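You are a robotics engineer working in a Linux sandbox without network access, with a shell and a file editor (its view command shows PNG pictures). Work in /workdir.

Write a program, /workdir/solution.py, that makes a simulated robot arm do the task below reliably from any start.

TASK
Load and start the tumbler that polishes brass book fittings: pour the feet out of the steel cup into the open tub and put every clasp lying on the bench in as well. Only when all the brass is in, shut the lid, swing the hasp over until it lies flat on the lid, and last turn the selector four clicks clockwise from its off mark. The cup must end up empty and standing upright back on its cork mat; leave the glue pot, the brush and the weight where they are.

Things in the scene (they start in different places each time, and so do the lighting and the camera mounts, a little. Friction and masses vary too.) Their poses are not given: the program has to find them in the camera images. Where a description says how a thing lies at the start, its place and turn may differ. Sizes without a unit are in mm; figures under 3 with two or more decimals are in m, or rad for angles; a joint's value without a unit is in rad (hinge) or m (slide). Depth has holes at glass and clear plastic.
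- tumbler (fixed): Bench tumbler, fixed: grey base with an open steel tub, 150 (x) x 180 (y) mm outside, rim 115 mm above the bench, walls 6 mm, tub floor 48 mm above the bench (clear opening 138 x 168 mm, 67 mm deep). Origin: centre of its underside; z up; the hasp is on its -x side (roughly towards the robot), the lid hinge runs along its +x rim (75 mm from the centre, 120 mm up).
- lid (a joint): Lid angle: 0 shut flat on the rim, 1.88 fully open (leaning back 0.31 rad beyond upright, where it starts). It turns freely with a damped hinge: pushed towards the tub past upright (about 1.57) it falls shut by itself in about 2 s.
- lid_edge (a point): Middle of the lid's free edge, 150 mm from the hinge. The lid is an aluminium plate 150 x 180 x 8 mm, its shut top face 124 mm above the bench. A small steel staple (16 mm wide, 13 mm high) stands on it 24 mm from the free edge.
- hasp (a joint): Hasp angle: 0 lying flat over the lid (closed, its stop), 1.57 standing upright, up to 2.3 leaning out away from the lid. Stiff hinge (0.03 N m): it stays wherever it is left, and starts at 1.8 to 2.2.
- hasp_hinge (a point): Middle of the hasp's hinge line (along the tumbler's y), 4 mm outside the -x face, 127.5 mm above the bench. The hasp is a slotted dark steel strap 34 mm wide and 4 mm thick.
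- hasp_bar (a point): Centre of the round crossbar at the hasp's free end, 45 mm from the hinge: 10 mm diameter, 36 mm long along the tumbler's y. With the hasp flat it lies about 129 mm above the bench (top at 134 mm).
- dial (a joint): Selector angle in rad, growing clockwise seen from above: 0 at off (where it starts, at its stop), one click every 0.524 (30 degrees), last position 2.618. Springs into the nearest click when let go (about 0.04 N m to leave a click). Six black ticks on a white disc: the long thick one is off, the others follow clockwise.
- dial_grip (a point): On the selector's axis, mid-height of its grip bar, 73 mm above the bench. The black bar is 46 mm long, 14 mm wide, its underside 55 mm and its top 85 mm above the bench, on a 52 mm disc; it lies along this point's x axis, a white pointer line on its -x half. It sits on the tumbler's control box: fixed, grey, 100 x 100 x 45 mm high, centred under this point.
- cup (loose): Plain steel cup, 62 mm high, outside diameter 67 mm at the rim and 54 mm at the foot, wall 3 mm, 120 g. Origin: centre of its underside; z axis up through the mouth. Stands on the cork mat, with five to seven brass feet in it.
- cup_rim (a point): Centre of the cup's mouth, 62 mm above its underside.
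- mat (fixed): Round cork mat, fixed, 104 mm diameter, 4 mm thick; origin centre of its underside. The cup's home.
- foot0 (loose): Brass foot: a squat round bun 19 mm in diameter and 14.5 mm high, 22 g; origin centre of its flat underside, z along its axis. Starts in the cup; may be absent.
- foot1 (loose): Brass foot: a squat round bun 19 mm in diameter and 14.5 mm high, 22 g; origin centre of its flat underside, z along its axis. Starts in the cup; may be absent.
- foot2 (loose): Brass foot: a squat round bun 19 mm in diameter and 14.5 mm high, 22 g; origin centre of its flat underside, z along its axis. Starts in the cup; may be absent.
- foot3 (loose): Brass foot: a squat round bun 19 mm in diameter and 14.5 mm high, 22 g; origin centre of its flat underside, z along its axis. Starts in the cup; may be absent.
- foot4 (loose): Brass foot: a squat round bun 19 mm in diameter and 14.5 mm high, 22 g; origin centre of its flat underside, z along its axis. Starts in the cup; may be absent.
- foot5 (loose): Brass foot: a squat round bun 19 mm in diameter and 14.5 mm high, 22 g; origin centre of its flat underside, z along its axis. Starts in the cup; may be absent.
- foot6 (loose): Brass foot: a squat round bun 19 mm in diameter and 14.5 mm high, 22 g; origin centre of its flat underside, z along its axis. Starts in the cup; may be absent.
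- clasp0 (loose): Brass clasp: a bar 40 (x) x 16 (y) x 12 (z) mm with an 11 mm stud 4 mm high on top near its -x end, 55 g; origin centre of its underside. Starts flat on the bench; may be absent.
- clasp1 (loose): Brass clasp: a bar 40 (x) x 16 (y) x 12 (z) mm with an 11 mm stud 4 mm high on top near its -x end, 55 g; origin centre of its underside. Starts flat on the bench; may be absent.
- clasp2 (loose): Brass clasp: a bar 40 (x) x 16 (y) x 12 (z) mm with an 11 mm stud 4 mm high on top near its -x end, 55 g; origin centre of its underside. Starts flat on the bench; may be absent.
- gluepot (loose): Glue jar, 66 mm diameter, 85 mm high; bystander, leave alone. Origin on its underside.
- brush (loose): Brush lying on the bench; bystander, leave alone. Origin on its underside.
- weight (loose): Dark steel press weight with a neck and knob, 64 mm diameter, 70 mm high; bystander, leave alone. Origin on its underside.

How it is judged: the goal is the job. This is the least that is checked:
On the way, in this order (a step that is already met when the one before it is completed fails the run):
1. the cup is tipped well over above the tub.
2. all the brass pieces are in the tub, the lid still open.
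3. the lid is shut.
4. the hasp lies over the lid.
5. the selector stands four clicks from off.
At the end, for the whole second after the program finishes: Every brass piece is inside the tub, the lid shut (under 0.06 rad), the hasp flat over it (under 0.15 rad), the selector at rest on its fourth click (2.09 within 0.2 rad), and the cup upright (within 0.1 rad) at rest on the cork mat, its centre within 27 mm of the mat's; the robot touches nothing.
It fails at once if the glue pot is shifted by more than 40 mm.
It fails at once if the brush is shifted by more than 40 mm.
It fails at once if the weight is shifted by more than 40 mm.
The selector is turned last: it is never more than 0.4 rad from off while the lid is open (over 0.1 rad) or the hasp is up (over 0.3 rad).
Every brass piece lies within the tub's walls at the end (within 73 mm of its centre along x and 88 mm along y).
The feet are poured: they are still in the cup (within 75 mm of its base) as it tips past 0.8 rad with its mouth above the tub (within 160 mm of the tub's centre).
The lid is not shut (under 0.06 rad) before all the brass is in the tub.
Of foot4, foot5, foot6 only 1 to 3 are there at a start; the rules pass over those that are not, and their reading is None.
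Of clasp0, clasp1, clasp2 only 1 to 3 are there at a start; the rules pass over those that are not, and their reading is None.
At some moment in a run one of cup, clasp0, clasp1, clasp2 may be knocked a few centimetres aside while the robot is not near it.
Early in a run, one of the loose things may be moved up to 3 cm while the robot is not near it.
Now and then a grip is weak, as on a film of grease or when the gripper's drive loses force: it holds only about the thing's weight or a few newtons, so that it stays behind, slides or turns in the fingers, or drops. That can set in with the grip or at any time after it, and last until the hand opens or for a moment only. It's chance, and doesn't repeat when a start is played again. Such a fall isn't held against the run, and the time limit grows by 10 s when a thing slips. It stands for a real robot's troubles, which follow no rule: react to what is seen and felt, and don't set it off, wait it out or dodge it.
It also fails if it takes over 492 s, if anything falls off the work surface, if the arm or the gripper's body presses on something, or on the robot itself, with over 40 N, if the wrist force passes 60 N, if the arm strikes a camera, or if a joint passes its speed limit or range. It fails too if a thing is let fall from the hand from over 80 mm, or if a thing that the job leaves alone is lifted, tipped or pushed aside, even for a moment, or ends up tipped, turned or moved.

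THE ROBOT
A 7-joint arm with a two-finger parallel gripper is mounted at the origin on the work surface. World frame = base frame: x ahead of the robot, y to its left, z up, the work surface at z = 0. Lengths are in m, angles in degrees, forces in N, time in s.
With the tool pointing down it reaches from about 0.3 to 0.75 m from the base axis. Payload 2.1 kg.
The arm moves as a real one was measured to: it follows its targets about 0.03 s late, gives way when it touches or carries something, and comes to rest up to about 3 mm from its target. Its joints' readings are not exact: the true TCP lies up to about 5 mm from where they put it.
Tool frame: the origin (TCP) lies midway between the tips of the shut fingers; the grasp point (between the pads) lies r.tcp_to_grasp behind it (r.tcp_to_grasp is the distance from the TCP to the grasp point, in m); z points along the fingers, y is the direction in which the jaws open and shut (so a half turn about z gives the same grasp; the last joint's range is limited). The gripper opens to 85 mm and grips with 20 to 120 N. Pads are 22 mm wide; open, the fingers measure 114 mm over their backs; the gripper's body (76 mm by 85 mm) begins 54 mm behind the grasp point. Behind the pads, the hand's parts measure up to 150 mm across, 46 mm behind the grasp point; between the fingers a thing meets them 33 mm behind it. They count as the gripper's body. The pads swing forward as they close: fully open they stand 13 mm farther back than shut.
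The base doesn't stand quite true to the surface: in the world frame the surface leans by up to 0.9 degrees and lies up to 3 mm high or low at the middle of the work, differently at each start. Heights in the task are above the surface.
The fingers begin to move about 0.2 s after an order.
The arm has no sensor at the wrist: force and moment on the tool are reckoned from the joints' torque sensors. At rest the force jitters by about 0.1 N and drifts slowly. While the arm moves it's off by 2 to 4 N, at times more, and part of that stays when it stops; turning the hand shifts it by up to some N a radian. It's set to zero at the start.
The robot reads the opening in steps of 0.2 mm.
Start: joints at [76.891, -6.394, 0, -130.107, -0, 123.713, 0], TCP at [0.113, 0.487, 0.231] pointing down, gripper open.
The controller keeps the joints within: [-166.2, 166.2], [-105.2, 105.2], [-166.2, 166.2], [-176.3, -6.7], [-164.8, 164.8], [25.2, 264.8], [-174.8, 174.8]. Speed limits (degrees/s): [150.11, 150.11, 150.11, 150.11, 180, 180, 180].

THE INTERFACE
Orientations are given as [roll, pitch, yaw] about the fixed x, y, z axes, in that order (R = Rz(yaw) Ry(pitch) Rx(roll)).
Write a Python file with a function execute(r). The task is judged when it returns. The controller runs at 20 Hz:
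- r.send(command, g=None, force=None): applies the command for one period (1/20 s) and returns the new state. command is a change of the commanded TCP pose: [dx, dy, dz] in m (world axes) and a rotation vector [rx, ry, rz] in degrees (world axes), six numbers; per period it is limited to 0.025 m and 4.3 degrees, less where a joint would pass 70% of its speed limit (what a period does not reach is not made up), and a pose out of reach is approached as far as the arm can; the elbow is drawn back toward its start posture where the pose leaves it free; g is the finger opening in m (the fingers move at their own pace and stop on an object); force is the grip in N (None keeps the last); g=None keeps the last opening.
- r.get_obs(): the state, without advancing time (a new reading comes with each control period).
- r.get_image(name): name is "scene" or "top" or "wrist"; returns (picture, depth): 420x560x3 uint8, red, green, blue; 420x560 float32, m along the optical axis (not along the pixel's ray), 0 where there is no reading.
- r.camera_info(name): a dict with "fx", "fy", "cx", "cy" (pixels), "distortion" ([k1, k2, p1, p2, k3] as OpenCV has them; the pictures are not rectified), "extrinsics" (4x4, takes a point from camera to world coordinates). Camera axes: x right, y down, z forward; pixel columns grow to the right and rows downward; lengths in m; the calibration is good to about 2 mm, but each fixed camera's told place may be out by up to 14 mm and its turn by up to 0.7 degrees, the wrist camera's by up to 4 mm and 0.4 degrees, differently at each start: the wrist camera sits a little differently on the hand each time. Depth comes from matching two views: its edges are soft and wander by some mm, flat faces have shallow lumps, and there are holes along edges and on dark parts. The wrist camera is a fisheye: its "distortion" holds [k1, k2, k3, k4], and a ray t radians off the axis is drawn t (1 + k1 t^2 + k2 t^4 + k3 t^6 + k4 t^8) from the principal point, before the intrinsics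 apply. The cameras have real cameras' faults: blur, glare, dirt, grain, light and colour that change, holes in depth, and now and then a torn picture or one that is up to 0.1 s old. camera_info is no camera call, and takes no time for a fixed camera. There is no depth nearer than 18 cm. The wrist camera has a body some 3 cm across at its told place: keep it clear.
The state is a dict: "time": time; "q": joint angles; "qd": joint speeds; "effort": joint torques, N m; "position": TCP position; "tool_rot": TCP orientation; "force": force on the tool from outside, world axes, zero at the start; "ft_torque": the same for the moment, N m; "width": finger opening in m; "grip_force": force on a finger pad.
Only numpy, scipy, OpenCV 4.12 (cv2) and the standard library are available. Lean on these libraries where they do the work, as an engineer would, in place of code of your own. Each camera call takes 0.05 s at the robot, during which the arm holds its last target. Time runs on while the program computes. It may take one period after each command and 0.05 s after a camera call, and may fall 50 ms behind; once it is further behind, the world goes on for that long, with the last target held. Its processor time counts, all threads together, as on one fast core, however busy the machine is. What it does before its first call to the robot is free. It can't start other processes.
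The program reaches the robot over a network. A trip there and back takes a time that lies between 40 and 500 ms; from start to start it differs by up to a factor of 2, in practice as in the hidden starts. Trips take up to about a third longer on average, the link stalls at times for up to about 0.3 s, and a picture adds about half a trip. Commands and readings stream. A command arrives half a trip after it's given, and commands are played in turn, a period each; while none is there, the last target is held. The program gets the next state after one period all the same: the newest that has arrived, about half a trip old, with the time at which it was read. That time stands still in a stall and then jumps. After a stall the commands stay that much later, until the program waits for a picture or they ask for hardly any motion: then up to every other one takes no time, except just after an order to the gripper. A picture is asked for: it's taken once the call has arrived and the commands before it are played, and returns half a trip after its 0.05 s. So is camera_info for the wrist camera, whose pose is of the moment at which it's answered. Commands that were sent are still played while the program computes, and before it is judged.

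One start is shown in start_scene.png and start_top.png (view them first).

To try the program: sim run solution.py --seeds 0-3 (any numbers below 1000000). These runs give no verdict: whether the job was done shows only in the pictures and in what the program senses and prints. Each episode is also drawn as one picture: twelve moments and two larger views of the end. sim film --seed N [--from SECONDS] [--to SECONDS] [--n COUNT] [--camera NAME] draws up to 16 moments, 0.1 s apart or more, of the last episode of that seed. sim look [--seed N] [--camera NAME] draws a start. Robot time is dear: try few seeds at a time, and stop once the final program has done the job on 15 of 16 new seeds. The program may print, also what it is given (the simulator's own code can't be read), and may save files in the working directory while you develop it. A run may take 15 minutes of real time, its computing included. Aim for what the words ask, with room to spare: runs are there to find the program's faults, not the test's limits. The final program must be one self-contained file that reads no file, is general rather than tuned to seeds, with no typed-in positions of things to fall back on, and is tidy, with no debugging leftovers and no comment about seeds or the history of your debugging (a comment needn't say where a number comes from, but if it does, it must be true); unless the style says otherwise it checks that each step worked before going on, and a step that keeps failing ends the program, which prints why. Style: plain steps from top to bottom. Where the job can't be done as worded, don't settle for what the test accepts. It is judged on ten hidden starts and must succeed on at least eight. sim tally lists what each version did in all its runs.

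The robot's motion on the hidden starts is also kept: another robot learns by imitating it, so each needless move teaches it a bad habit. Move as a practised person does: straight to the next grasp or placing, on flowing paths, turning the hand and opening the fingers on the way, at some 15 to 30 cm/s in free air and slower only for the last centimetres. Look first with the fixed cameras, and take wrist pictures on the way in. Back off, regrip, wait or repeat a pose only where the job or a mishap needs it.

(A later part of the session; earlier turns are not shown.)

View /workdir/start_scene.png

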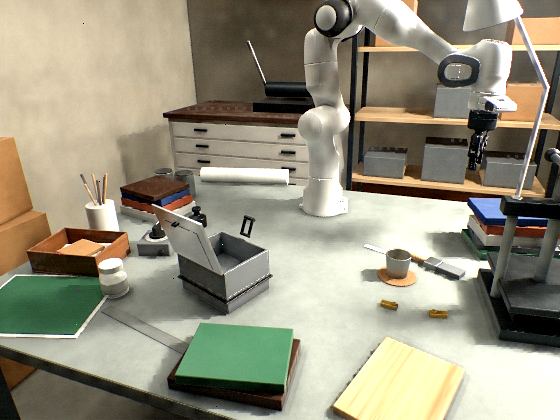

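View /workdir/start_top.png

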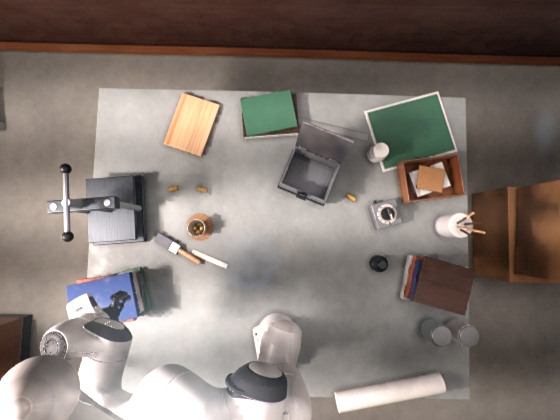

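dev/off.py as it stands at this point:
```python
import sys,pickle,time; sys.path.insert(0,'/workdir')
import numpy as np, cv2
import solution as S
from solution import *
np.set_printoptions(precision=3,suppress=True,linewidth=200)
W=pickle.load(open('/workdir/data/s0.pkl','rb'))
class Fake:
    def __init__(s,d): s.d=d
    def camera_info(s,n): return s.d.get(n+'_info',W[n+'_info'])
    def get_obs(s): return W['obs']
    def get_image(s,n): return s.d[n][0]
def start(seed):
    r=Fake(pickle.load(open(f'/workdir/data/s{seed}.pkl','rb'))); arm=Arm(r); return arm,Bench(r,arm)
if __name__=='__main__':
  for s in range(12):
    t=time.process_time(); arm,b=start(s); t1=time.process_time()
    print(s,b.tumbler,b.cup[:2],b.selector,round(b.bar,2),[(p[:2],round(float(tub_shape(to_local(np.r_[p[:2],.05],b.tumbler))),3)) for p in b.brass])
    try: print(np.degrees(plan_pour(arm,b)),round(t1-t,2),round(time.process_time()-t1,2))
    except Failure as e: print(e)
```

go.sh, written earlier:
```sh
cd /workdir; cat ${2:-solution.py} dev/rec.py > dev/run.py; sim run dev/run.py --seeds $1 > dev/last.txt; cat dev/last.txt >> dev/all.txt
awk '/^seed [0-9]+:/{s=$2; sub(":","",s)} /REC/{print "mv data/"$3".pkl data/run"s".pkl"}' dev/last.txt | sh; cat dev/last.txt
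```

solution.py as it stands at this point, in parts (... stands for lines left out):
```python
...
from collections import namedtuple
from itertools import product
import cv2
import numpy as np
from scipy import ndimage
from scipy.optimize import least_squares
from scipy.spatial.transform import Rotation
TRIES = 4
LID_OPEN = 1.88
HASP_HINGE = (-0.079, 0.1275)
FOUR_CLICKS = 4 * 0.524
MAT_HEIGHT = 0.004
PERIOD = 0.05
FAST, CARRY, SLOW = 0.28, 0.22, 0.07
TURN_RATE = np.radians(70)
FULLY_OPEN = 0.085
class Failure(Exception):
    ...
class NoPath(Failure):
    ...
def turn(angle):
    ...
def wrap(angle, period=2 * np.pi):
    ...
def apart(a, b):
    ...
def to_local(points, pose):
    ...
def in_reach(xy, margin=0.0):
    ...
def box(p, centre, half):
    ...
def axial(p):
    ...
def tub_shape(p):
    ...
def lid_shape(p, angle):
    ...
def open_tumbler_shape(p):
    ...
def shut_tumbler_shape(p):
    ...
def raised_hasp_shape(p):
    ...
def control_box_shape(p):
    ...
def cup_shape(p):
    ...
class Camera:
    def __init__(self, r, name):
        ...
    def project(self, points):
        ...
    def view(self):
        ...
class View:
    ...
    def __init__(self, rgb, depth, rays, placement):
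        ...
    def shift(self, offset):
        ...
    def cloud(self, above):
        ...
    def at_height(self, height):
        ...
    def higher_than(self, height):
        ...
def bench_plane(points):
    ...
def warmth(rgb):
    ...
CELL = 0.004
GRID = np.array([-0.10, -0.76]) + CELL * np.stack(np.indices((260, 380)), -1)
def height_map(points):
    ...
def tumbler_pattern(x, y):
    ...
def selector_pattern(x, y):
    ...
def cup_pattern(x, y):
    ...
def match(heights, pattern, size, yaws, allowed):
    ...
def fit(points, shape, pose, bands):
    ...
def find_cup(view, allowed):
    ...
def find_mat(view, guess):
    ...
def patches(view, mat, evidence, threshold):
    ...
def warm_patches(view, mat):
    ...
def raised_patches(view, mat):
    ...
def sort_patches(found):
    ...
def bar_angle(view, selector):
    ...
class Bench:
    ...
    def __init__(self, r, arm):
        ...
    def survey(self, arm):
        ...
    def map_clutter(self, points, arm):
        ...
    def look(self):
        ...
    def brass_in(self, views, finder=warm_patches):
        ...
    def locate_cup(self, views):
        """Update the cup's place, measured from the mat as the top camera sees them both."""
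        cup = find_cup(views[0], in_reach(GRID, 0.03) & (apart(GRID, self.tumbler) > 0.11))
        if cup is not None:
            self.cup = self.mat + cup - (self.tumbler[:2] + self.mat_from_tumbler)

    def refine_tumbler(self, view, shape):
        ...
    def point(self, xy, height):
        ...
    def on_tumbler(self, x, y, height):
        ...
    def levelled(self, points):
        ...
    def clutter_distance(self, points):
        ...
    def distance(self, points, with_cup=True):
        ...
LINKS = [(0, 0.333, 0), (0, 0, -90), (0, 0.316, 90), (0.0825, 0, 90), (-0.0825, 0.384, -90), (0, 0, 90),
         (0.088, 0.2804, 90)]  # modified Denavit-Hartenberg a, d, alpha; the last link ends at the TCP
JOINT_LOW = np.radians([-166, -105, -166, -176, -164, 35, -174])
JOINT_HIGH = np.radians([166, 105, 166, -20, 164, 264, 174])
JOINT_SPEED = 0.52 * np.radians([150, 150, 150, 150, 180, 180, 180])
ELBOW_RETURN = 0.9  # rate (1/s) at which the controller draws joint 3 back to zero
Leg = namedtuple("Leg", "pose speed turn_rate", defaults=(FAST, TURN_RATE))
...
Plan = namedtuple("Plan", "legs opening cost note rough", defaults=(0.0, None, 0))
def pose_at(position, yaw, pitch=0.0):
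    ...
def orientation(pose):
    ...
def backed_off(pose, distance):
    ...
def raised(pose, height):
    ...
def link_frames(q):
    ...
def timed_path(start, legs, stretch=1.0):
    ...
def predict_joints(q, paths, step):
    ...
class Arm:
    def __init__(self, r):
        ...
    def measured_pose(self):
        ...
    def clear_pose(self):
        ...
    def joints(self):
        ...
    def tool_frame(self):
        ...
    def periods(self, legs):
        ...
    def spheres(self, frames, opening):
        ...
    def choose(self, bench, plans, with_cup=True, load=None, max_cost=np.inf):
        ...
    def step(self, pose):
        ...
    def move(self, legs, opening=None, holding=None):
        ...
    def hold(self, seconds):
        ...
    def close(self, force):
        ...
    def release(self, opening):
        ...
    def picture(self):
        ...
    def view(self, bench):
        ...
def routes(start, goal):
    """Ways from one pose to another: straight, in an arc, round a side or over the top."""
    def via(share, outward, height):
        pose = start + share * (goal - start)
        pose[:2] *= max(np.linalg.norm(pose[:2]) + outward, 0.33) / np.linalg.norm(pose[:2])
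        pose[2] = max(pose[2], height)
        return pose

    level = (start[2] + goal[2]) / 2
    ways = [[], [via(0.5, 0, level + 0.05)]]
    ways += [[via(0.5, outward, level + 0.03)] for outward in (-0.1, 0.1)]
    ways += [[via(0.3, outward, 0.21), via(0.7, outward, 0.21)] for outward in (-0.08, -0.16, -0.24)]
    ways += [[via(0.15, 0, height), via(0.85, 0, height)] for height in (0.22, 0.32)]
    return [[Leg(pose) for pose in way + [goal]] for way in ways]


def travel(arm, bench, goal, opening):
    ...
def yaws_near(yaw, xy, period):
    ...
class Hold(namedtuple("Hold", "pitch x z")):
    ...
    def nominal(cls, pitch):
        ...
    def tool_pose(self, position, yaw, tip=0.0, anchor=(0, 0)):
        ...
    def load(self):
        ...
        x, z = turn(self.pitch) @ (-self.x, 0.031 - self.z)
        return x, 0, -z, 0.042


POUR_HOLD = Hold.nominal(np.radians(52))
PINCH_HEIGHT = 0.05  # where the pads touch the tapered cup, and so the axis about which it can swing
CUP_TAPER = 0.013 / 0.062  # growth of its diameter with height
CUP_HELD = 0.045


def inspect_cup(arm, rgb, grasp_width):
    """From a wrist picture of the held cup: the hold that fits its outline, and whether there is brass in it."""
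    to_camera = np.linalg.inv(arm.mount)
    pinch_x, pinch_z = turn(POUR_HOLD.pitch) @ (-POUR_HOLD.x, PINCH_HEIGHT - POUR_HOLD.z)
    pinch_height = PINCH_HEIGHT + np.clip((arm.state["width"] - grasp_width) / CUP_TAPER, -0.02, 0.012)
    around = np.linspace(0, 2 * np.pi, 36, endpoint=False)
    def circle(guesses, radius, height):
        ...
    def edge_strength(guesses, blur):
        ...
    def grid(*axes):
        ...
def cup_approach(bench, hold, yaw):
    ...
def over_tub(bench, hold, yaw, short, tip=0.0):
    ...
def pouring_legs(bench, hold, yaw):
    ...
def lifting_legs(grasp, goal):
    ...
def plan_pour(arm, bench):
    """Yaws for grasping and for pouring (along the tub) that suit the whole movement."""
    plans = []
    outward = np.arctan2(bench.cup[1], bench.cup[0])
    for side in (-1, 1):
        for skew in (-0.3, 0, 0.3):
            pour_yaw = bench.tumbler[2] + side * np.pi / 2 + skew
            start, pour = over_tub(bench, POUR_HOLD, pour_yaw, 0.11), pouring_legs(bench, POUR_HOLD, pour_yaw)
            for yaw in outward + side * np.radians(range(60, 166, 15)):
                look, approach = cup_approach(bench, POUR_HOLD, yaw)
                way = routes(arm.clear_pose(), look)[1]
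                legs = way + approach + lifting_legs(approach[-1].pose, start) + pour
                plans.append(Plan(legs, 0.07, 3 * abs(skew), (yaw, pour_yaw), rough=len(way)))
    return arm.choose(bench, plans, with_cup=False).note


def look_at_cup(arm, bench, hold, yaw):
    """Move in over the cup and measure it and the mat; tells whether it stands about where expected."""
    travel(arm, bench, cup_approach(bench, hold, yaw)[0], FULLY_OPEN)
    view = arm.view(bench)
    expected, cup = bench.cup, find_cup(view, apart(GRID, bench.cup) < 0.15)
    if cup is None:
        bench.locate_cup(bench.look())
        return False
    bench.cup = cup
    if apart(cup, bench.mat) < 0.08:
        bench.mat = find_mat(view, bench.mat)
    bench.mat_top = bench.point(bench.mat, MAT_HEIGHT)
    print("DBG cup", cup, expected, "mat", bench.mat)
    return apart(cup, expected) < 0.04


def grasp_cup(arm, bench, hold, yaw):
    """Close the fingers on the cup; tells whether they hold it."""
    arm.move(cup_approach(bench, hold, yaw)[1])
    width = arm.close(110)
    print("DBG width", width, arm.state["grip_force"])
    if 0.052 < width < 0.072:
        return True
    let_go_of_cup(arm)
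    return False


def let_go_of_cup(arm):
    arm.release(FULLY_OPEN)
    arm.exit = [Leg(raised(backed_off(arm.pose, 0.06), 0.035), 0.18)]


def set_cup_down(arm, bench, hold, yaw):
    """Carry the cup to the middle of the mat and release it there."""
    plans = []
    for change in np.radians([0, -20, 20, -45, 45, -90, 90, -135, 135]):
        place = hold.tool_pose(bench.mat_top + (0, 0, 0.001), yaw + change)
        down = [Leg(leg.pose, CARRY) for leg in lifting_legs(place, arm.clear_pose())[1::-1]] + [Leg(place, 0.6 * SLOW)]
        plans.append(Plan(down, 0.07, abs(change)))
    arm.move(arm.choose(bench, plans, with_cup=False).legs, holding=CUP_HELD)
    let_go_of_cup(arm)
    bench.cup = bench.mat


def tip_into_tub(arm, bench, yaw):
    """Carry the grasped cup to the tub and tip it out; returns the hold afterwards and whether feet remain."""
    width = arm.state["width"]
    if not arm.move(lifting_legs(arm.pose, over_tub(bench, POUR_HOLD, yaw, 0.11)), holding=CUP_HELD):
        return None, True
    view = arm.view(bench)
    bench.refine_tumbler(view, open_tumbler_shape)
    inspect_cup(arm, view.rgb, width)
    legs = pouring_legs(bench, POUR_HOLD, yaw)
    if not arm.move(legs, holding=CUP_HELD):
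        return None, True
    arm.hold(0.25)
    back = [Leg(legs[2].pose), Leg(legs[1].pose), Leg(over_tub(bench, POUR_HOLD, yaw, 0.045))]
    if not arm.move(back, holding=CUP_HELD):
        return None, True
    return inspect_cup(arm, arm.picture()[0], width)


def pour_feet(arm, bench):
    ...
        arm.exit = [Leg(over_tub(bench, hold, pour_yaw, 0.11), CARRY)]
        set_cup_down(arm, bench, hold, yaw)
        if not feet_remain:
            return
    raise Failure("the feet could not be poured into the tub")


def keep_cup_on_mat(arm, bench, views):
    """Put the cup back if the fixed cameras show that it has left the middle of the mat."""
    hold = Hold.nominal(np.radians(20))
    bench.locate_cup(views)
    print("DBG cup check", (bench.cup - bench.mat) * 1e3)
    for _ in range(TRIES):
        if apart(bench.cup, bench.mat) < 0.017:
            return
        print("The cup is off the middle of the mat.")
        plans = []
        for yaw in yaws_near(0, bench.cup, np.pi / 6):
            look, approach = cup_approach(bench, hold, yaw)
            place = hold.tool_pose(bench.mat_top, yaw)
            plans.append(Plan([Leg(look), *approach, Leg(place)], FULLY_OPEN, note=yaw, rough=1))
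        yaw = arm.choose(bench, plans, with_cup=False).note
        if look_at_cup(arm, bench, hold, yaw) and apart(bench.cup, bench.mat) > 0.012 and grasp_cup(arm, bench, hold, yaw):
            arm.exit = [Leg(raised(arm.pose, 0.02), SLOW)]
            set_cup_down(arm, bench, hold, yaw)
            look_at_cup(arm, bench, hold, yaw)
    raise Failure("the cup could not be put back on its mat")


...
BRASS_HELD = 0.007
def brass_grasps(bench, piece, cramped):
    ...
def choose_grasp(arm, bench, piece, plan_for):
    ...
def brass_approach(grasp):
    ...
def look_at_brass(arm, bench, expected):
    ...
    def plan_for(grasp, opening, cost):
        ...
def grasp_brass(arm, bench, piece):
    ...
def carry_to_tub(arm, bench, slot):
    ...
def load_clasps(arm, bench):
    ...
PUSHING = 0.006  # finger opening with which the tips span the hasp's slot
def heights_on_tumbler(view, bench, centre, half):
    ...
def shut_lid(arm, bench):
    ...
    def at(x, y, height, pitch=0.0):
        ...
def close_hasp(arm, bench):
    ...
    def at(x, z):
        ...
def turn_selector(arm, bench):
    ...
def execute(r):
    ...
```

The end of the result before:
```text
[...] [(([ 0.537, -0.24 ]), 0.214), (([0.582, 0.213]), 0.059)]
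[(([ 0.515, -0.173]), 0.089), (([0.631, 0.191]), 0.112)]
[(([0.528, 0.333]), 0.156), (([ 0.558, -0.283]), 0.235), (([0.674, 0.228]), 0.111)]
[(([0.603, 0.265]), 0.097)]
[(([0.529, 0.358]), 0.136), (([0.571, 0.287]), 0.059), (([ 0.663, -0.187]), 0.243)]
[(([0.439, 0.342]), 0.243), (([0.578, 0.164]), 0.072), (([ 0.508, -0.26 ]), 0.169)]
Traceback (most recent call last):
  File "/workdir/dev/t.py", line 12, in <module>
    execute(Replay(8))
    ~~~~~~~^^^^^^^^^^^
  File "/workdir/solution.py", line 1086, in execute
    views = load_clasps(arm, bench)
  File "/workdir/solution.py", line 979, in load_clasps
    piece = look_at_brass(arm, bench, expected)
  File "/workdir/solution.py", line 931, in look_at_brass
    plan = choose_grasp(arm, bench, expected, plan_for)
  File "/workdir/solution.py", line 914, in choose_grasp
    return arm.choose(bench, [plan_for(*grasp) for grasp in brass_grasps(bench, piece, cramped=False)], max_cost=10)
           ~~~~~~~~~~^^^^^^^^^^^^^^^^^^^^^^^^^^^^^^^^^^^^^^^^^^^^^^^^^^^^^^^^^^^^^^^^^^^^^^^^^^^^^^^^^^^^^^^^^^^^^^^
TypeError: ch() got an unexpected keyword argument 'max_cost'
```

```bash
cd /workdir; wc -l solution.py; grep -n '^def \|^class ' solution.py | awk '{print $2}' | cut -d'(' -f1 | sort | uniq -d; cd dev; export OMP_NUM_THREADS=1 OPENBLAS_NUM_THREADS=1; cat > stress.py <<'E'
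from off import *
import copy,multiprocessing as mp
S.print=lambda *a:None
def fake_move(self,legs,opening=None,holding=None):
    legs,self.exit=self.exit+legs,[]
    if opening is not None: self.opening=opening
    path=timed_path(self.pose,legs); q=predict_joints(self.joints(),path[None],.05)[0]
    self.T+=len(path)*.05; self.slack=min(self.slack,np.minimum(q-JOINT_LOW,JOINT_HIGH-q).min()); self.miss=max(self.miss,abs(link_frames(q)[:,6,:3,3]-path[:,:3]).max())
    self.pose=path[-1]; self.state=dict(self.state,q=np.degrees(q[-1]),width=.015,position=path[-1,:3]); return True
Arm.move=fake_move; Arm.close=lambda s,f:.015; Arm.release=lambda s,o:None; Arm.hold=lambda s,o:None; Arm.view=lambda s,b:None
Arm.T=0;Arm.slack=9;Arm.miss=0
def job(s):
    rng=np.random.default_rng(s); arm0,b=start(s); out=[]
    arm0.move([Leg(pose_at(b.on_tumbler(-.2,0,.25),b.tumbler[2])),Leg(pose_at(b.on_tumbler(0,0,.083),b.tumbler[2]))]); arm0.exit=[Leg(raised(arm0.pose,.082))]
    n=0
    while n<25:
        p=np.r_[rng.uniform(.35,.72),rng.uniform(-.45,.45),rng.uniform(0,np.pi)]
        if np.hypot(*p[:2])>.76 or b.distance(np.r_[p[:2],.02][None])[0]<.035: continue
        n+=1; arm=copy.copy(arm0); arm.T=0; b.brass_in=lambda v,f:[p]; t=time.process_time(); st='look'
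        try:
            look_at_brass(arm,b,p); g0=arm.gap; st='grasp'; y0=arm.pose[5]; grasp_brass(arm,b,p); gp=arm.pose.copy(); g=arm.gap; st='carry'; carry_to_tub(arm,b,.02); res='ok'
        except Failure: res='FAIL '+st; gp=np.zeros(6); g=g0=0;y0=0
        out.append((res,s,p,to_local(np.r_[p[:2],0],b.tumbler)[:2],round(np.hypot(*p[:2]),3),b.distance(np.r_[p[:2],.02][None])[0].round(3),gp[3:5],round(gp[5]-y0,2),round(g0,3),round(g,3),round(arm.T,1),round(time.process_time()-t,2)))
    return out
if __name__=='__main__':
  R=sum(mp.Pool(4).map(job,range(12)),[])
  for r in R:
    if r[0]!='ok' or r[-3]<.004 or r[-4]<.004 or abs(r[7])>.1 or r[-2]>11: print(*r)
  print(len(R),sum(r[0]!='ok' for r in R),np.percentile([r[-1] for r in R],(50,90,100)))
E
python3 stress.py
```

```text
1094 solution.py
FAIL carry 1 [ 0.701 -0.169  1.33 ] [0.176 0.07 ] 0.721 0.101 [0. 0.] 0.0 0 0 4.6 0.43
FAIL look 1 [ 0.454 -0.013  3.081] [-0.112  0.019] 0.454 0.037 [0. 0.] 0.0 0 0 0 0.22
ok 1 [ 0.541 -0.346  1.959] [ 0.176 -0.168] 0.642 0.057 [ 0.   -0.25] 1.27 0.009 0.027 7.2 0.35
FAIL look 1 [ 0.641 -0.278  2.521] [ 0.204 -0.05 ] 0.699 0.056 [0. 0.] 0.0 0 0 0 0.21
ok 1 [ 0.606 -0.289  1.245] [ 0.186 -0.083] 0.671 0.05 [-0.2   0.15] -0.3 0.033 0.001 7.4 0.5
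FAIL look 2 [0.664 0.13  1.277] [0.134 0.061] 0.677 0.059 [0. 0.] 0.0 0 0 0 0.22
ok 2 [ 0.657 -0.002  2.176] [ 0.155 -0.07 ] 0.657 0.08 [0.  0.6] 0.3 0.042 0.035 8.0 0.47
FAIL look 2 [0.628 0.067 1.939] [ 0.112 -0.009] 0.631 0.037 [0. 0.] 0.0 0 0 0 0.27
FAIL look 2 [ 0.713 -0.049  1.   ] [ 0.22  -0.103] 0.715 0.057 [0. 0.] 0.0 0 0 0 0.04
FAIL look 2 [0.655 0.042 2.49 ] [ 0.144 -0.027] 0.656 0.069 [0. 0.] 0.0 0 0 0 0.2
FAIL look 3 [ 0.704 -0.194  2.037] [ 0.197 -0.056] 0.73 0.122 [0. 0.] 0.0 0 0 0 0.24
FAIL look 3 [ 0.71  -0.181  0.986] [ 0.201 -0.042] 0.733 0.126 [0. 0.] 0.0 0 0 0 0.24
ok 3 [ 0.695 -0.264  1.979] [ 0.203 -0.126] 0.743 0.078 [-0.2   0.15] -0.97 0.005 0.009 8.2 0.48
FAIL look 3 [ 0.664 -0.095  1.507] [0.137 0.032] 0.671 0.062 [0. 0.] 0.0 0 0 0 0.22
FAIL look 3 [ 0.672 -0.202  1.765] [ 0.168 -0.071] 0.702 0.093 [0. 0.] 0.0 0 0 0 0.19
ok 3 [ 0.665 -0.298  3.03 ] [ 0.181 -0.166] 0.729 0.048 [ 0.  -0.6] 0.3 0.013 0.012 6.0 0.47
FAIL look 4 [0.699 0.01  3.067] [ 0.16  -0.025] 0.699 0.054 [0. 0.] 0.0 0 0 0 0.24
ok 6 [ 0.641 -0.407  0.652] [ 0.158 -0.448] 0.759 0.039 [0. 0.] 0.0 0.034 0.002 7.2 0.18
FAIL look 7 [0.689 0.116 1.615] [0.095 0.156] 0.699 0.041 [0. 0.] 0.0 0 0 0 0.03
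FAIL look 8 [0.68  0.091 2.069] [ 0.119 -0.046] 0.686 0.044 [0. 0.] 0.0 0 0 0 0.26
FAIL look 9 [0.639 0.036 1.937] [ 0.12  -0.056] 0.64 0.045 [0. 0.] 0.0 0 0 0 0.21
FAIL look 11 [ 0.681 -0.063  0.464] [ 0.143 -0.012] 0.684 0.068 [0. 0.] 0.0 0 0 0 0.27
ok 11 [ 0.608 -0.145  0.053] [ 0.104 -0.115] 0.625 0.038 [ 0.  -0.6] 0.3 0.04 0.036 6.5 0.46
300 16 [0.16  0.211 0.51 ]
```

```bash
cd /workdir; python3 - <<'E'
s=open('solution.py').read()
def rep(a,b):
    global s
    assert s.count(a)==1,(s.count(a),a); s=s.replace(a,b)
def between(a,b,new):
    global s
    i=s.index(a); j=s.index(b,i) if b else len(s); s=s[:i]+new+s[j:]
rep('''    ways += [[via(0.15, 0, height), via(0.85, 0, height)] for height in (0.22, 0.32)]
''','''    ways += [[via(0.15, 0, height), via(0.85, 0, height)] for height in (0.22, 0.32)]
    ways += [[via(0, outward, height), via(1, outward, height)] for outward, height in ((-0.1, 0.2), (0, 0.25), (0, 0.32))]
''')
rep('''        """Update the cup's place, measured from the mat as the top camera sees them both."""''','''        """Update the cup's place, measured from the mat as the top camera sees them both; tells if it is seen."""''')
rep('''(self.tumbler[:2] + self.mat_from_tumbler)
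''','''(self.tumbler[:2] + self.mat_from_tumbler)
        return cup is not None
''')
between("def keep_cup_on_mat","        plans = []",'''def keep_cup_on_mat(arm, bench, views):
    """Put the cup back unless the fixed cameras show it standing in the middle of the mat."""
    hold = Hold.nominal(np.radians(20))
    seen = bench.locate_cup(views)
    print("DBG cup check", (bench.cup - bench.mat) * 1e3)
    for _ in range(TRIES):
        if seen and apart(bench.cup, bench.mat) < 0.017:
            return
        print("The cup is not in the middle of the mat.")
''')
rep('''        if look_at_cup(arm, bench, hold, yaw) and apart(bench.cup, bench.mat) > 0.012 and grasp_cup(arm, bench, hold, yaw):
''','''        seen = look_at_cup(arm, bench, hold, yaw)
        if seen and apart(bench.cup, bench.mat) > 0.012 and grasp_cup(arm, bench, hold, yaw):
''')
rep('''            look_at_cup(arm, bench, hold, yaw)
    raise''','''            seen = look_at_cup(arm, bench, hold, yaw)
    raise''')
rep("if 0.052 < width < 0.072:","if 0.052 < width < 0.072 and arm.state[\"grip_force\"] > FIRM_GRIP:")
rep("CUP_HELD = 0.045\n","CUP_HELD = 0.045\nFIRM_GRIP = 40\n")
rep('''    inspect_cup(arm, view.rgb, width)
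''','''    if arm.state["grip_force"] < FIRM_GRIP:
        return inspect_cup(arm, view.rgb, width)[0], True
''')
rep('''            let_go_of_cup(arm)
            continue
''','''            let_go_of_cup(arm)
            bench.locate_cup(bench.look())
            continue
''')
open('solution.py','w').write(s)
E
cd dev; export OMP_NUM_THREADS=1 OPENBLAS_NUM_THREADS=1; python3 stress.py | tail -1; cd ..; sh dev/go.sh 8,10,11,12,13,14,15,16 | grep -v -e 'choose 0/' -e drawn -e turned -e printed -e tumbler -e selector -e REC
```

```text
300 16 [0.18 0.22 0.54]
seed 8: ran (73.71 s, 1.92 s of it while the program computed)
  peaks (forces smoothed over 0.04 s; joint_speed as a share of its limit): {'wrist_N': 7.4, 'joint_speed': 0.71}
    2.2 DBG choose 11/48 cost 15.2 gap 0.011 slack 0.42 haste 1.08
    2.2 DBG choose 3/12 cost 3.8 gap 0.061 slack 0.42 haste 1.00
    6.8 DBG cup [ 0.3469 -0.358 ] [ 0.3526 -0.3634] mat [ 0.3386 -0.3627]
    9.3 DBG width 0.060975 117.78640428325161
    19.4 DBG inspect 48.010704565915766 [-1.5  2.5 -1. ] 0.04785384615384613 0.0 [-0.0593 -0.0278 -0.0211]
    23.3 DBG choose 3/12 cost 2.2 gap 0.029 slack 0.75 haste 1.07
    26.4 DBG brass [ 0.5582 -0.2797 -2.7142] [array([ 0.5533, -0.2726, -2.7327])]
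    28.5 DBG width 0.014175 51.80479288101196 [ 0.5533 -0.2726  0.0006  0.      0.     -2.7327]
    28.6 DBG choose 85/108 cost 4.0 gap 0.015 slack 0.76 haste 1.00
    32.0 DBG choose 33/297 cost 10.2 gap 0.006 slack 0.44 haste 1.64
    32.0 DBG choose 8/12 cost 6.1 gap 0.043 slack 0.18 haste 1.84
    36.9 DBG resync [-0.0021 -0.0039  0.0031 -0.0004  0.0107  0.0032]
    36.9 DBG brass [0.6741 0.2308 0.8078] [array([0.6668, 0.2394, 0.9448])]
    37.0 DBG choose 2/12 cost 7.8 gap 0.000 slack 0.38 haste 1.00
    39.0 DBG width 0.014175 51.45150661468506 [ 0.6668  0.2394  0.0014  0.     -0.25   -2.1968]
    39.1 DBG choose 68/108 cost 4.8 gap 0.016 slack 0.41 haste 1.02
    43.6 DBG choose 2/12 cost 2.1 gap 0.039 slack 0.70 haste 1.00
    46.4 DBG brass [ 0.5281  0.3358 -2.8362] [array([ 0.5233,  0.4125, -2.6367])]
    48.9 DBG width 0.014175 52.073848843574524 [ 0.5233  0.4125 -0.0002  0.      0.      0.5048]
    48.9 DBG choose 61/108 cost 3.7 gap 0.016 slack 0.84 haste 1.00
    53.3 DBG relook []
    53.3 DBG cup check [-1.5998 -2.1294]
    58.1 DBG lid 6684 0.12404569983482361
    62.3 DBG hasp 0.12384352087974548 864 [0.008  0.0102] 0
    66.5 DBG width 0.0135 29.651886820793152
    72.2 DBG cup check [-1.6943 -2.4373]
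    72.2 Done.
seed 10: ran (73.13 s, 1.48 s of it while the program computed)
  peaks (forces smoothed over 0.04 s; joint_speed as a share of its limit): {'wrist_N': 12.96, 'joint_speed': 0.53}
    2.2 DBG choose 11/48 cost 14.7 gap 0.011 slack 0.41 haste 1.00
    2.2 DBG choose 1/12 cost 3.9 gap 0.084 slack 0.41 haste 1.00
    6.9 DBG cup [ 0.3263 -0.367 ] [ 0.3306 -0.3624] mat [ 0.3302 -0.3775]
    9.7 DBG width 0.060074999999999996 117.23381164949387
    19.9 DBG inspect 49.99464771704212 [-2.75  3.   -0.5 ] 0.0489269230769231 0.0 [-0.0713 -0.035  -0.0303]
    27.1 DBG brass [ 0.6551 -0.1994  2.0413] [array([ 0.7032, -0.2015,  2.0155])]
    29.6 DBG width 0.0144 52.61367380619049 [ 0.7032 -0.2015 -0.0044  0.      0.     -1.1261]
    29.7 DBG choose 49/96 cost 3.7 gap 0.016 slack 0.77 haste 1.00
    33.0 DBG choose 8/12 cost 7.4 gap 0.039 slack 0.61 haste 1.12
    33.0 DBG choose 4/12 cost 2.4 gap 0.029 slack 0.58 haste 1.09
    36.1 DBG brass [0.5633 0.2743 2.9757] [array([ 0.5193,  0.3499, -2.8543]), array([0.5611, 0.2793, 2.9422])]
    36.2 DBG choose 8/12 cost 5.6 gap 0.039 slack 0.55 haste 1.00
    38.4 DBG width 0.03825 51.59253180027008 [ 0.5611  0.2793  0.0016  0.     -0.25   -1.7702]
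    38.5 DBG choose 52/96 cost 4.4 gap 0.016 slack 0.58 haste 1.12
    42.2 DBG choose 1/12 cost 1.8 gap 0.038 slack 0.79 haste 1.00
    44.8 DBG brass [ 0.5211  0.3461 -2.9411] [array([ 0.5291,  0.3505, -2.8696])]
    47.1 DBG width 0.0144 52.662874564320134 [0.5291 0.3505 0.0004 0.     0.     0.272 ]
    47.2 DBG choose 49/96 cost 3.3 gap 0.016 slack 0.76 haste 1.00
    51.8 DBG relook []
    51.8 DBG cup check [-2.113   1.5947]
    56.6 DBG lid 6573 0.12353196740150452
    60.9 DBG hasp 0.12396858632564545 967 [0.0083 0.0103] 0
    65.5 DBG width 0.0135 31.6949200630188
    71.5 DBG cup check [-2.682  -0.5468]
    71.5 Done.
seed 11: ran (71.98 s, 1.59 s of it while the program computed)
  peaks (forces smoothed over 0.04 s; joint_speed as a share of its limit): {'wrist_N': 14.5, 'joint_speed': 0.55}
    2.9 DBG choose 33/48 cost 11.8 gap 0.011 slack 0.42 haste 1.01
    6.0 DBG cup [0.4162 0.2308] [0.4128 0.2226] mat [0.4178 0.2235]
    8.8 DBG width 0.059625 116.90465913852677
    18.5 DBG inspect 47.98929543408424 [-2.25 -0.25 -3.5 ] 0.04678076923076922 0.0 [-0.0388 -0.0256 -0.0196]
    21.4 DBG choose 1/12 cost 2.6 gap 0.028 slack 0.92 haste 1.00
    24.9 DBG brass [ 0.4412  0.3545 -3.1117] [array([ 0.4531,  0.3538, -3.0786])]
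    27.5 DBG width 0.0144 52.09571599960327 [ 0.4531  0.3538 -0.0058  0.      0.      0.063 ]
    27.6 DBG choose 97/108 cost 3.7 gap 0.016 slack 0.86 haste 1.00
    30.9 DBG choose 4/12 cost 5.8 gap 0.014 slack 0.87 haste 1.00
    33.3 DBG brass [ 0.58    0.1764 -3.1039] [array([ 0.639 ,  0.1916, -3.1348])]
    35.8 DBG width 0.0144 53.17643632408135 [ 0.639   0.1916 -0.0059  0.      0.      0.0068]
    35.9 DBG choose 97/108 cost 3.1 gap 0.016 slack 0.84 haste 1.00
    41.8 DBG brass [ 0.5153 -0.2481  2.2046] [array([ 0.5211, -0.2586,  2.296 ])]
    44.1 DBG width 0.0144 52.54973888397217 [ 0.5211 -0.2586 -0.0025  0.      0.     -0.8456]
    44.1 DBG choose 97/108 cost 3.4 gap 0.016 slack 0.90 haste 1.00
    49.3 DBG relook []
    49.3 DBG cup check [0.5765 1.3213]
    54.4 DBG lid 6646 0.12390919029712677
    59.0 DBG hasp 0.12428709864616394 906 [0.0082 0.0099] 0
    59.0 DBG choose 12/24 cost 3.5 gap 0.068 slack 0.57 haste 1.00
    63.9 DBG width 0.0135 31.354933977127075
    70.3 DBG cup check [3.9326 1.913 ]
    70.3 Done.
seed 12: ran (78.32 s, 1.62 s of it while the program computed)
  peaks (forces smoothed over 0.04 s; joint_speed as a share of its limit): {'wrist_N': 14.02, 'joint_speed': 0.52}
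    2.7 DBG choose 10/48 cost 13.0 gap 0.011 slack 0.48 haste 1.00
    2.7 DBG choose 5/12 cost 3.5 gap 0.082 slack 0.33 haste 1.00
    7.4 DBG cup [ 0.4031 -0.2776] [ 0.4065 -0.2698] mat [ 0.414  -0.2778]
    10.0 DBG width 0.061649999999999996 118.00876109395176
    19.3 DBG inspect 50.016056848873646 [-1.5  1.  -1.5] 0.04785384615384616 0.0 [-0.0025  0.0049  0.0093]
    19.3 DBG choose 1/9 cost 2.7 gap 0.037 slack 0.72 haste 1.00
    22.1 DBG choose 1/12 cost 4.8 gap 0.042 slack 0.70 haste 1.00
    22.1 DBG choose 4/12 cost 4.2 gap 0.022 slack 0.59 haste 1.00
    27.1 DBG brass [0.4688 0.3481 1.13  ] [array([0.5306, 0.3508, 0.8311]), array([0.4639, 0.3482, 1.1373])]
    27.2 DBG choose 1/12 cost 1.4 gap 0.041 slack 0.97 haste 1.00
    29.5 DBG width 0.014175 51.63392901420593 [0.4639 0.3482 0.0015 0.     0.     1.1373]
    29.6 DBG choose 85/96 cost 3.9 gap 0.016 slack 0.86 haste 1.00
    33.2 DBG choose 1/12 cost 3.0 gap 0.042 slack 0.91 haste 1.00
    36.3 DBG brass [0.535  0.3495 0.8573] [array([0.5303, 0.352 , 0.8517])]
    36.3 DBG choose 1/12 cost 1.4 gap 0.042 slack 1.19 haste 1.00
    38.7 DBG width 0.014175 51.47377967834473 [0.5303 0.352  0.0021 0.     0.     0.8517]
    38.8 DBG choose 85/96 cost 3.9 gap 0.016 slack 0.90 haste 1.00
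    44.2 DBG relook []
    44.2 DBG cup check [89.5772  7.2267]
    44.2 The cup is not in the middle of the mat.
    44.2 DBG choose 3/5 cost 3.0 gap 0.054 slack 0.90 haste 1.00
    46.7 DBG cup [ 0.5074 -0.2648] [ 0.5035 -0.2706] mat [ 0.414  -0.2778]
    49.6 DBG width 0.062099999999999995 117.70287489590828
    53.9 DBG cup [ 0.4147 -0.2779] [ 0.414  -0.2778] mat [ 0.4184 -0.2781]
    59.3 DBG lid 6653 0.1240052580833435
    64.0 DBG hasp 0.12380734086036682 881 [0.0087 0.0102] 0
    64.0 DBG choose 12/24 cost 4.4 gap 0.065 slack 0.86 haste 1.00
    70.1 DBG width 0.0135 30.293656289577484
    76.7 DBG cup check [-4.4356 -3.4785]
    76.7 Done.
seed 13: ran (93.07 s, 1.63 s of it while the program computed)
  peaks (forces smoothed over 0.04 s; joint_speed as a share of its limit): {'wrist_N': 8.41, 'joint_speed': 0.62}
    2.7 DBG choose 36/48 cost 12.4 gap 0.011 slack 0.49 haste 1.00
    5.5 DBG cup [0.4916 0.3949] [0.5072 0.4031] mat [0.4978 0.3967]
    8.2 DBG width 0.0612 117.74585872655734
    18.0 DBG inspect 50.016056848873646 [-1. -1. -1.] 0.04785384615384616 0.0 [0.0016 0.0093 0.0121]
    21.5 DBG choose 2/9 cost 5.0 gap 0.029 slack 0.38 haste 1.00
    21.5 DBG choose 4/12 cost 3.1 gap 0.025 slack 0.56 haste 1.00
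    25.5 DBG brass [ 0.581   0.3609 -2.7016] [array([ 0.5875,  0.3552, -2.6518])]
    25.5 DBG choose 2/9 cost 2.6 gap 0.032 slack 0.56 haste 1.00
    27.9 DBG width 0.014175 51.95080518722534 [0.5875 0.3552 0.0026 0.     0.25   0.4898]
    28.0 DBG choose 49/108 cost 3.8 gap 0.016 slack 0.65 haste 1.04
    31.5 DBG choose 1/9 cost 3.1 gap 0.020 slack 0.84 haste 1.00
    31.5 DBG choose 1/12 cost 1.8 gap 0.027 slack 0.84 haste 1.00
    34.2 DBG brass [ 0.6426 -0.2622  0.9519] [array([ 0.6534, -0.2686,  1.0103])]
    34.2 DBG choose 1/9 cost 2.5 gap 0.016 slack 1.02 haste 1.00
    36.5 DBG width 0.014175 51.92249536514282 [ 0.6534 -0.2686 -0.0015  0.      0.      1.0103]
    36.6 DBG choose 98/108 cost 3.4 gap 0.016 slack 0.82 haste 1.00
    37.9 A piece of brass slipped out of the fingers.
    39.7 DBG choose 2/12 cost 2.3 gap 0.026 slack 0.76 haste 1.00
    42.8 DBG brass [0.6305 0.2339 2.8331] [array([0.6374, 0.2306, 2.7746])]
    45.0 DBG width 0.014175 51.978991627693176 [ 0.6374  0.2306  0.0004  0.      0.     -0.367 ]
    45.1 DBG choose 97/108 cost 3.3 gap 0.016 slack 0.85 haste 1.00
    49.7 DBG relook [array([ 0.6418, -0.2635, -2.3947])]
    49.7 DBG choose 1/12 cost 3.2 gap 0.021 slack 0.85 haste 1.00
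    49.7 DBG choose 2/12 cost 2.1 gap 0.033 slack 0.79 haste 1.00
    52.7 DBG brass [ 0.6418 -0.2635 -2.3947] [array([ 0.6524, -0.2704,  0.7931])]
    52.7 DBG choose 1/12 cost 2.6 gap 0.017 slack 1.01 haste 1.00
    55.0 DBG width 0.014175 51.95918262004852 [ 0.6524 -0.2704 -0.0022  0.      0.      0.7931]
    55.0 DBG choose 4/108 cost 3.5 gap 0.016 slack 0.82 haste 1.00
    59.9 DBG relook []
    59.9 DBG cup check [14.7909 77.1831]
    59.9 The cup is not in the middle of the mat.
    60.0 DBG choose 1/5 cost 5.4 gap 0.014 slack 0.61 haste 1.00
    63.5 DBG cup [0.5135 0.4765] [0.5126 0.4739] mat [0.4978 0.3967]
    66.3 DBG width 0.062099999999999995 118.1201060093008
    70.6 DBG cup [0.4996 0.3947] [0.4978 0.3967] mat [0.5018 0.4016]
    76.0 DBG lid 6600 0.12380155920982361
    80.6 DBG hasp 0.12412575632333755 965 [0.0085 0.0102] 0
    85.3 DBG width 0.0135 30.999309718608856
    91.5 DBG cup check [-1.8121 -3.1459]
    91.5 Done.
seed 14: ran (52.33 s, 1.57 s of it while the program computed)
  peaks (forces smoothed over 0.04 s; joint_speed as a share of its limit): {'wrist_N': 11.3, 'joint_speed': 0.51}
    2.2 DBG choose 11/48 cost 14.2 gap 0.011 slack 0.41 haste 1.00
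    2.2 DBG choose 1/12 cost 3.9 gap 0.085 slack 0.41 haste 1.00
    6.7 DBG cup [ 0.3193 -0.3671] [ 0.3261 -0.3617] mat [ 0.3245 -0.3661]
    9.3 DBG width 0.06075 117.66806106998689
    18.8 DBG inspect 47.98929543408424 [-1.25  0.25 -0.5 ] 0.04785384615384616 0.0 [-0.0519 -0.0311 -0.0225]
    25.6 DBG brass [ 0.6752 -0.234   1.8786] [array([ 0.6802, -0.2336,  1.9499])]
    27.8 DBG width 0.014175 52.2730815410614 [ 0.6802 -0.2336  0.0035  0.      0.     -1.1917]
    27.9 DBG choose 14/108 cost 3.4 gap 0.016 slack 0.93 haste 1.00
    32.3 DBG relook []
    32.3 DBG cup check [-2.0628 -5.0074]
    36.8 DBG lid 6642 0.12364283204078674
    41.1 DBG hasp 0.12399222701787949 988 [0.0084 0.0101] 0
    45.3 DBG width 0.0135 29.61390495300293
    50.7 DBG cup check [ 0.3861 -4.7287]
    50.7 Done.
seed 15: ran (57.85 s, 1.49 s of it while the program computed)
  peaks (forces smoothed over 0.04 s; joint_speed as a share of its limit): {'wrist_N': 7.56, 'joint_speed': 0.52}
    2.1 DBG choose 35/48 cost 11.9 gap 0.011 slack 0.52 haste 1.00
    5.0 DBG cup [0.561  0.2643] [0.5628 0.2621] mat [0.5485 0.2661]
    7.6 DBG width 0.0612 117.6504691306036
    16.2 DBG inspect 46.9866192926053 [-1.5  4.5 -4. ] 0.04678076923076922 0.0 [0.0142 0.0346 0.044 ]
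    18.9 DBG choose 7/12 cost 6.0 gap 0.031 slack 1.11 haste 1.00
    18.9 DBG choose 2/12 cost 2.2 gap 0.030 slack 1.11 haste 1.00
    21.8 DBG brass [0.5815 0.3509 2.5252] [array([0.4976, 0.3685, 1.0634]), array([0.5812, 0.3451, 2.226 ])]
    21.9 DBG choose 5/9 cost 4.4 gap 0.015 slack 1.11 haste 1.00
    24.7 DBG width 0.013949999999999999 50.1768958568573 [0.5812 0.3451 0.0063 0.     0.25   2.226 ]
    24.7 DBG choose 85/96 cost 3.7 gap 0.016 slack 1.03 haste 1.00
    28.2 DBG choose 1/12 cost 2.9 gap 0.031 slack 1.01 haste 1.00
    30.9 DBG brass [0.4931 0.3728 1.0355] [array([0.4954, 0.3695, 1.0292])]
    30.9 DBG choose 1/12 cost 1.4 gap 0.027 slack 1.11 haste 1.00
    33.0 DBG width 0.014175 51.09600841999054 [0.4954 0.3695 0.0046 0.     0.     1.0292]
    33.1 DBG choose 85/96 cost 3.8 gap 0.016 slack 1.02 haste 1.00
    37.7 DBG relook []
    37.7 DBG cup check [9.4325 2.7993]
    42.3 DBG lid 6733 0.12378692626953125
    46.5 DBG hasp 0.12367534637451172 905 [0.0085 0.0102] 0
    46.5 DBG choose 12/24 cost 3.5 gap 0.067 slack 0.91 haste 1.00
    50.9 DBG width 0.013275 30.232755839824677
    56.3 DBG cup check [8.7308 5.6028]
    56.3 Done.
seed 16: ran (64.2 s, 1.46 s of it while the program computed)
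  peaks (forces smoothed over 0.04 s; joint_speed as a share of its limit): {'wrist_N': 12.12, 'joint_speed': 0.52}
    2.4 DBG choose 10/48 cost 13.3 gap 0.011 slack 0.46 haste 1.00
    2.4 DBG choose 1/12 cost 3.8 gap 0.044 slack 0.46 haste 1.00
    7.0 DBG cup [ 0.4492 -0.3321] [ 0.449 -0.333] mat [ 0.4434 -0.3312]
    9.5 DBG width 0.0603 117.27134716996979
    18.4 DBG inspect 46.00535228295788 [-1.75  1.5  -1.  ] 0.04892692307692306 0.0 [-0.0153 -0.0063  0.0015]
    21.2 DBG choose 11/12 cost 9.0 gap 0.021 slack 0.90 haste 1.00
    21.2 DBG choose 7/12 cost 3.8 gap 0.040 slack 0.85 haste 1.00
    25.8 DBG brass [0.6171 0.2323 2.3195] [array([0.6199, 0.2771, 2.2358])]
    25.9 DBG choose 1/12 cost 3.5 gap 0.014 slack 0.85 haste 1.00
    28.8 DBG width 0.014175 52.33634948730469 [0.6199 0.2771 0.0014 0.     0.     2.2358]
    28.9 DBG choose 86/96 cost 3.9 gap 0.016 slack 0.74 haste 1.00
    35.7 DBG brass [0.5195 0.3909 2.3631] [array([0.5215, 0.395 , 2.2744])]
    38.0 DBG width 0.014175 52.00000047683716 [ 0.5215  0.395   0.002   0.      0.     -0.8672]
    38.0 DBG choose 51/96 cost 4.2 gap 0.016 slack 0.88 haste 1.00
    43.4 DBG relook []
    43.4 DBG cup check [ 0.3272 -1.8438]
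    48.1 DBG lid 6676 0.12403757870197296
    52.4 DBG hasp 0.12398287653923035 982 [0.008  0.0102] 0
    56.8 DBG width 0.0135 29.960151314735413
    62.6 DBG cup check [ 0.231  -1.1251]
    62.6 Done.
8 run
```

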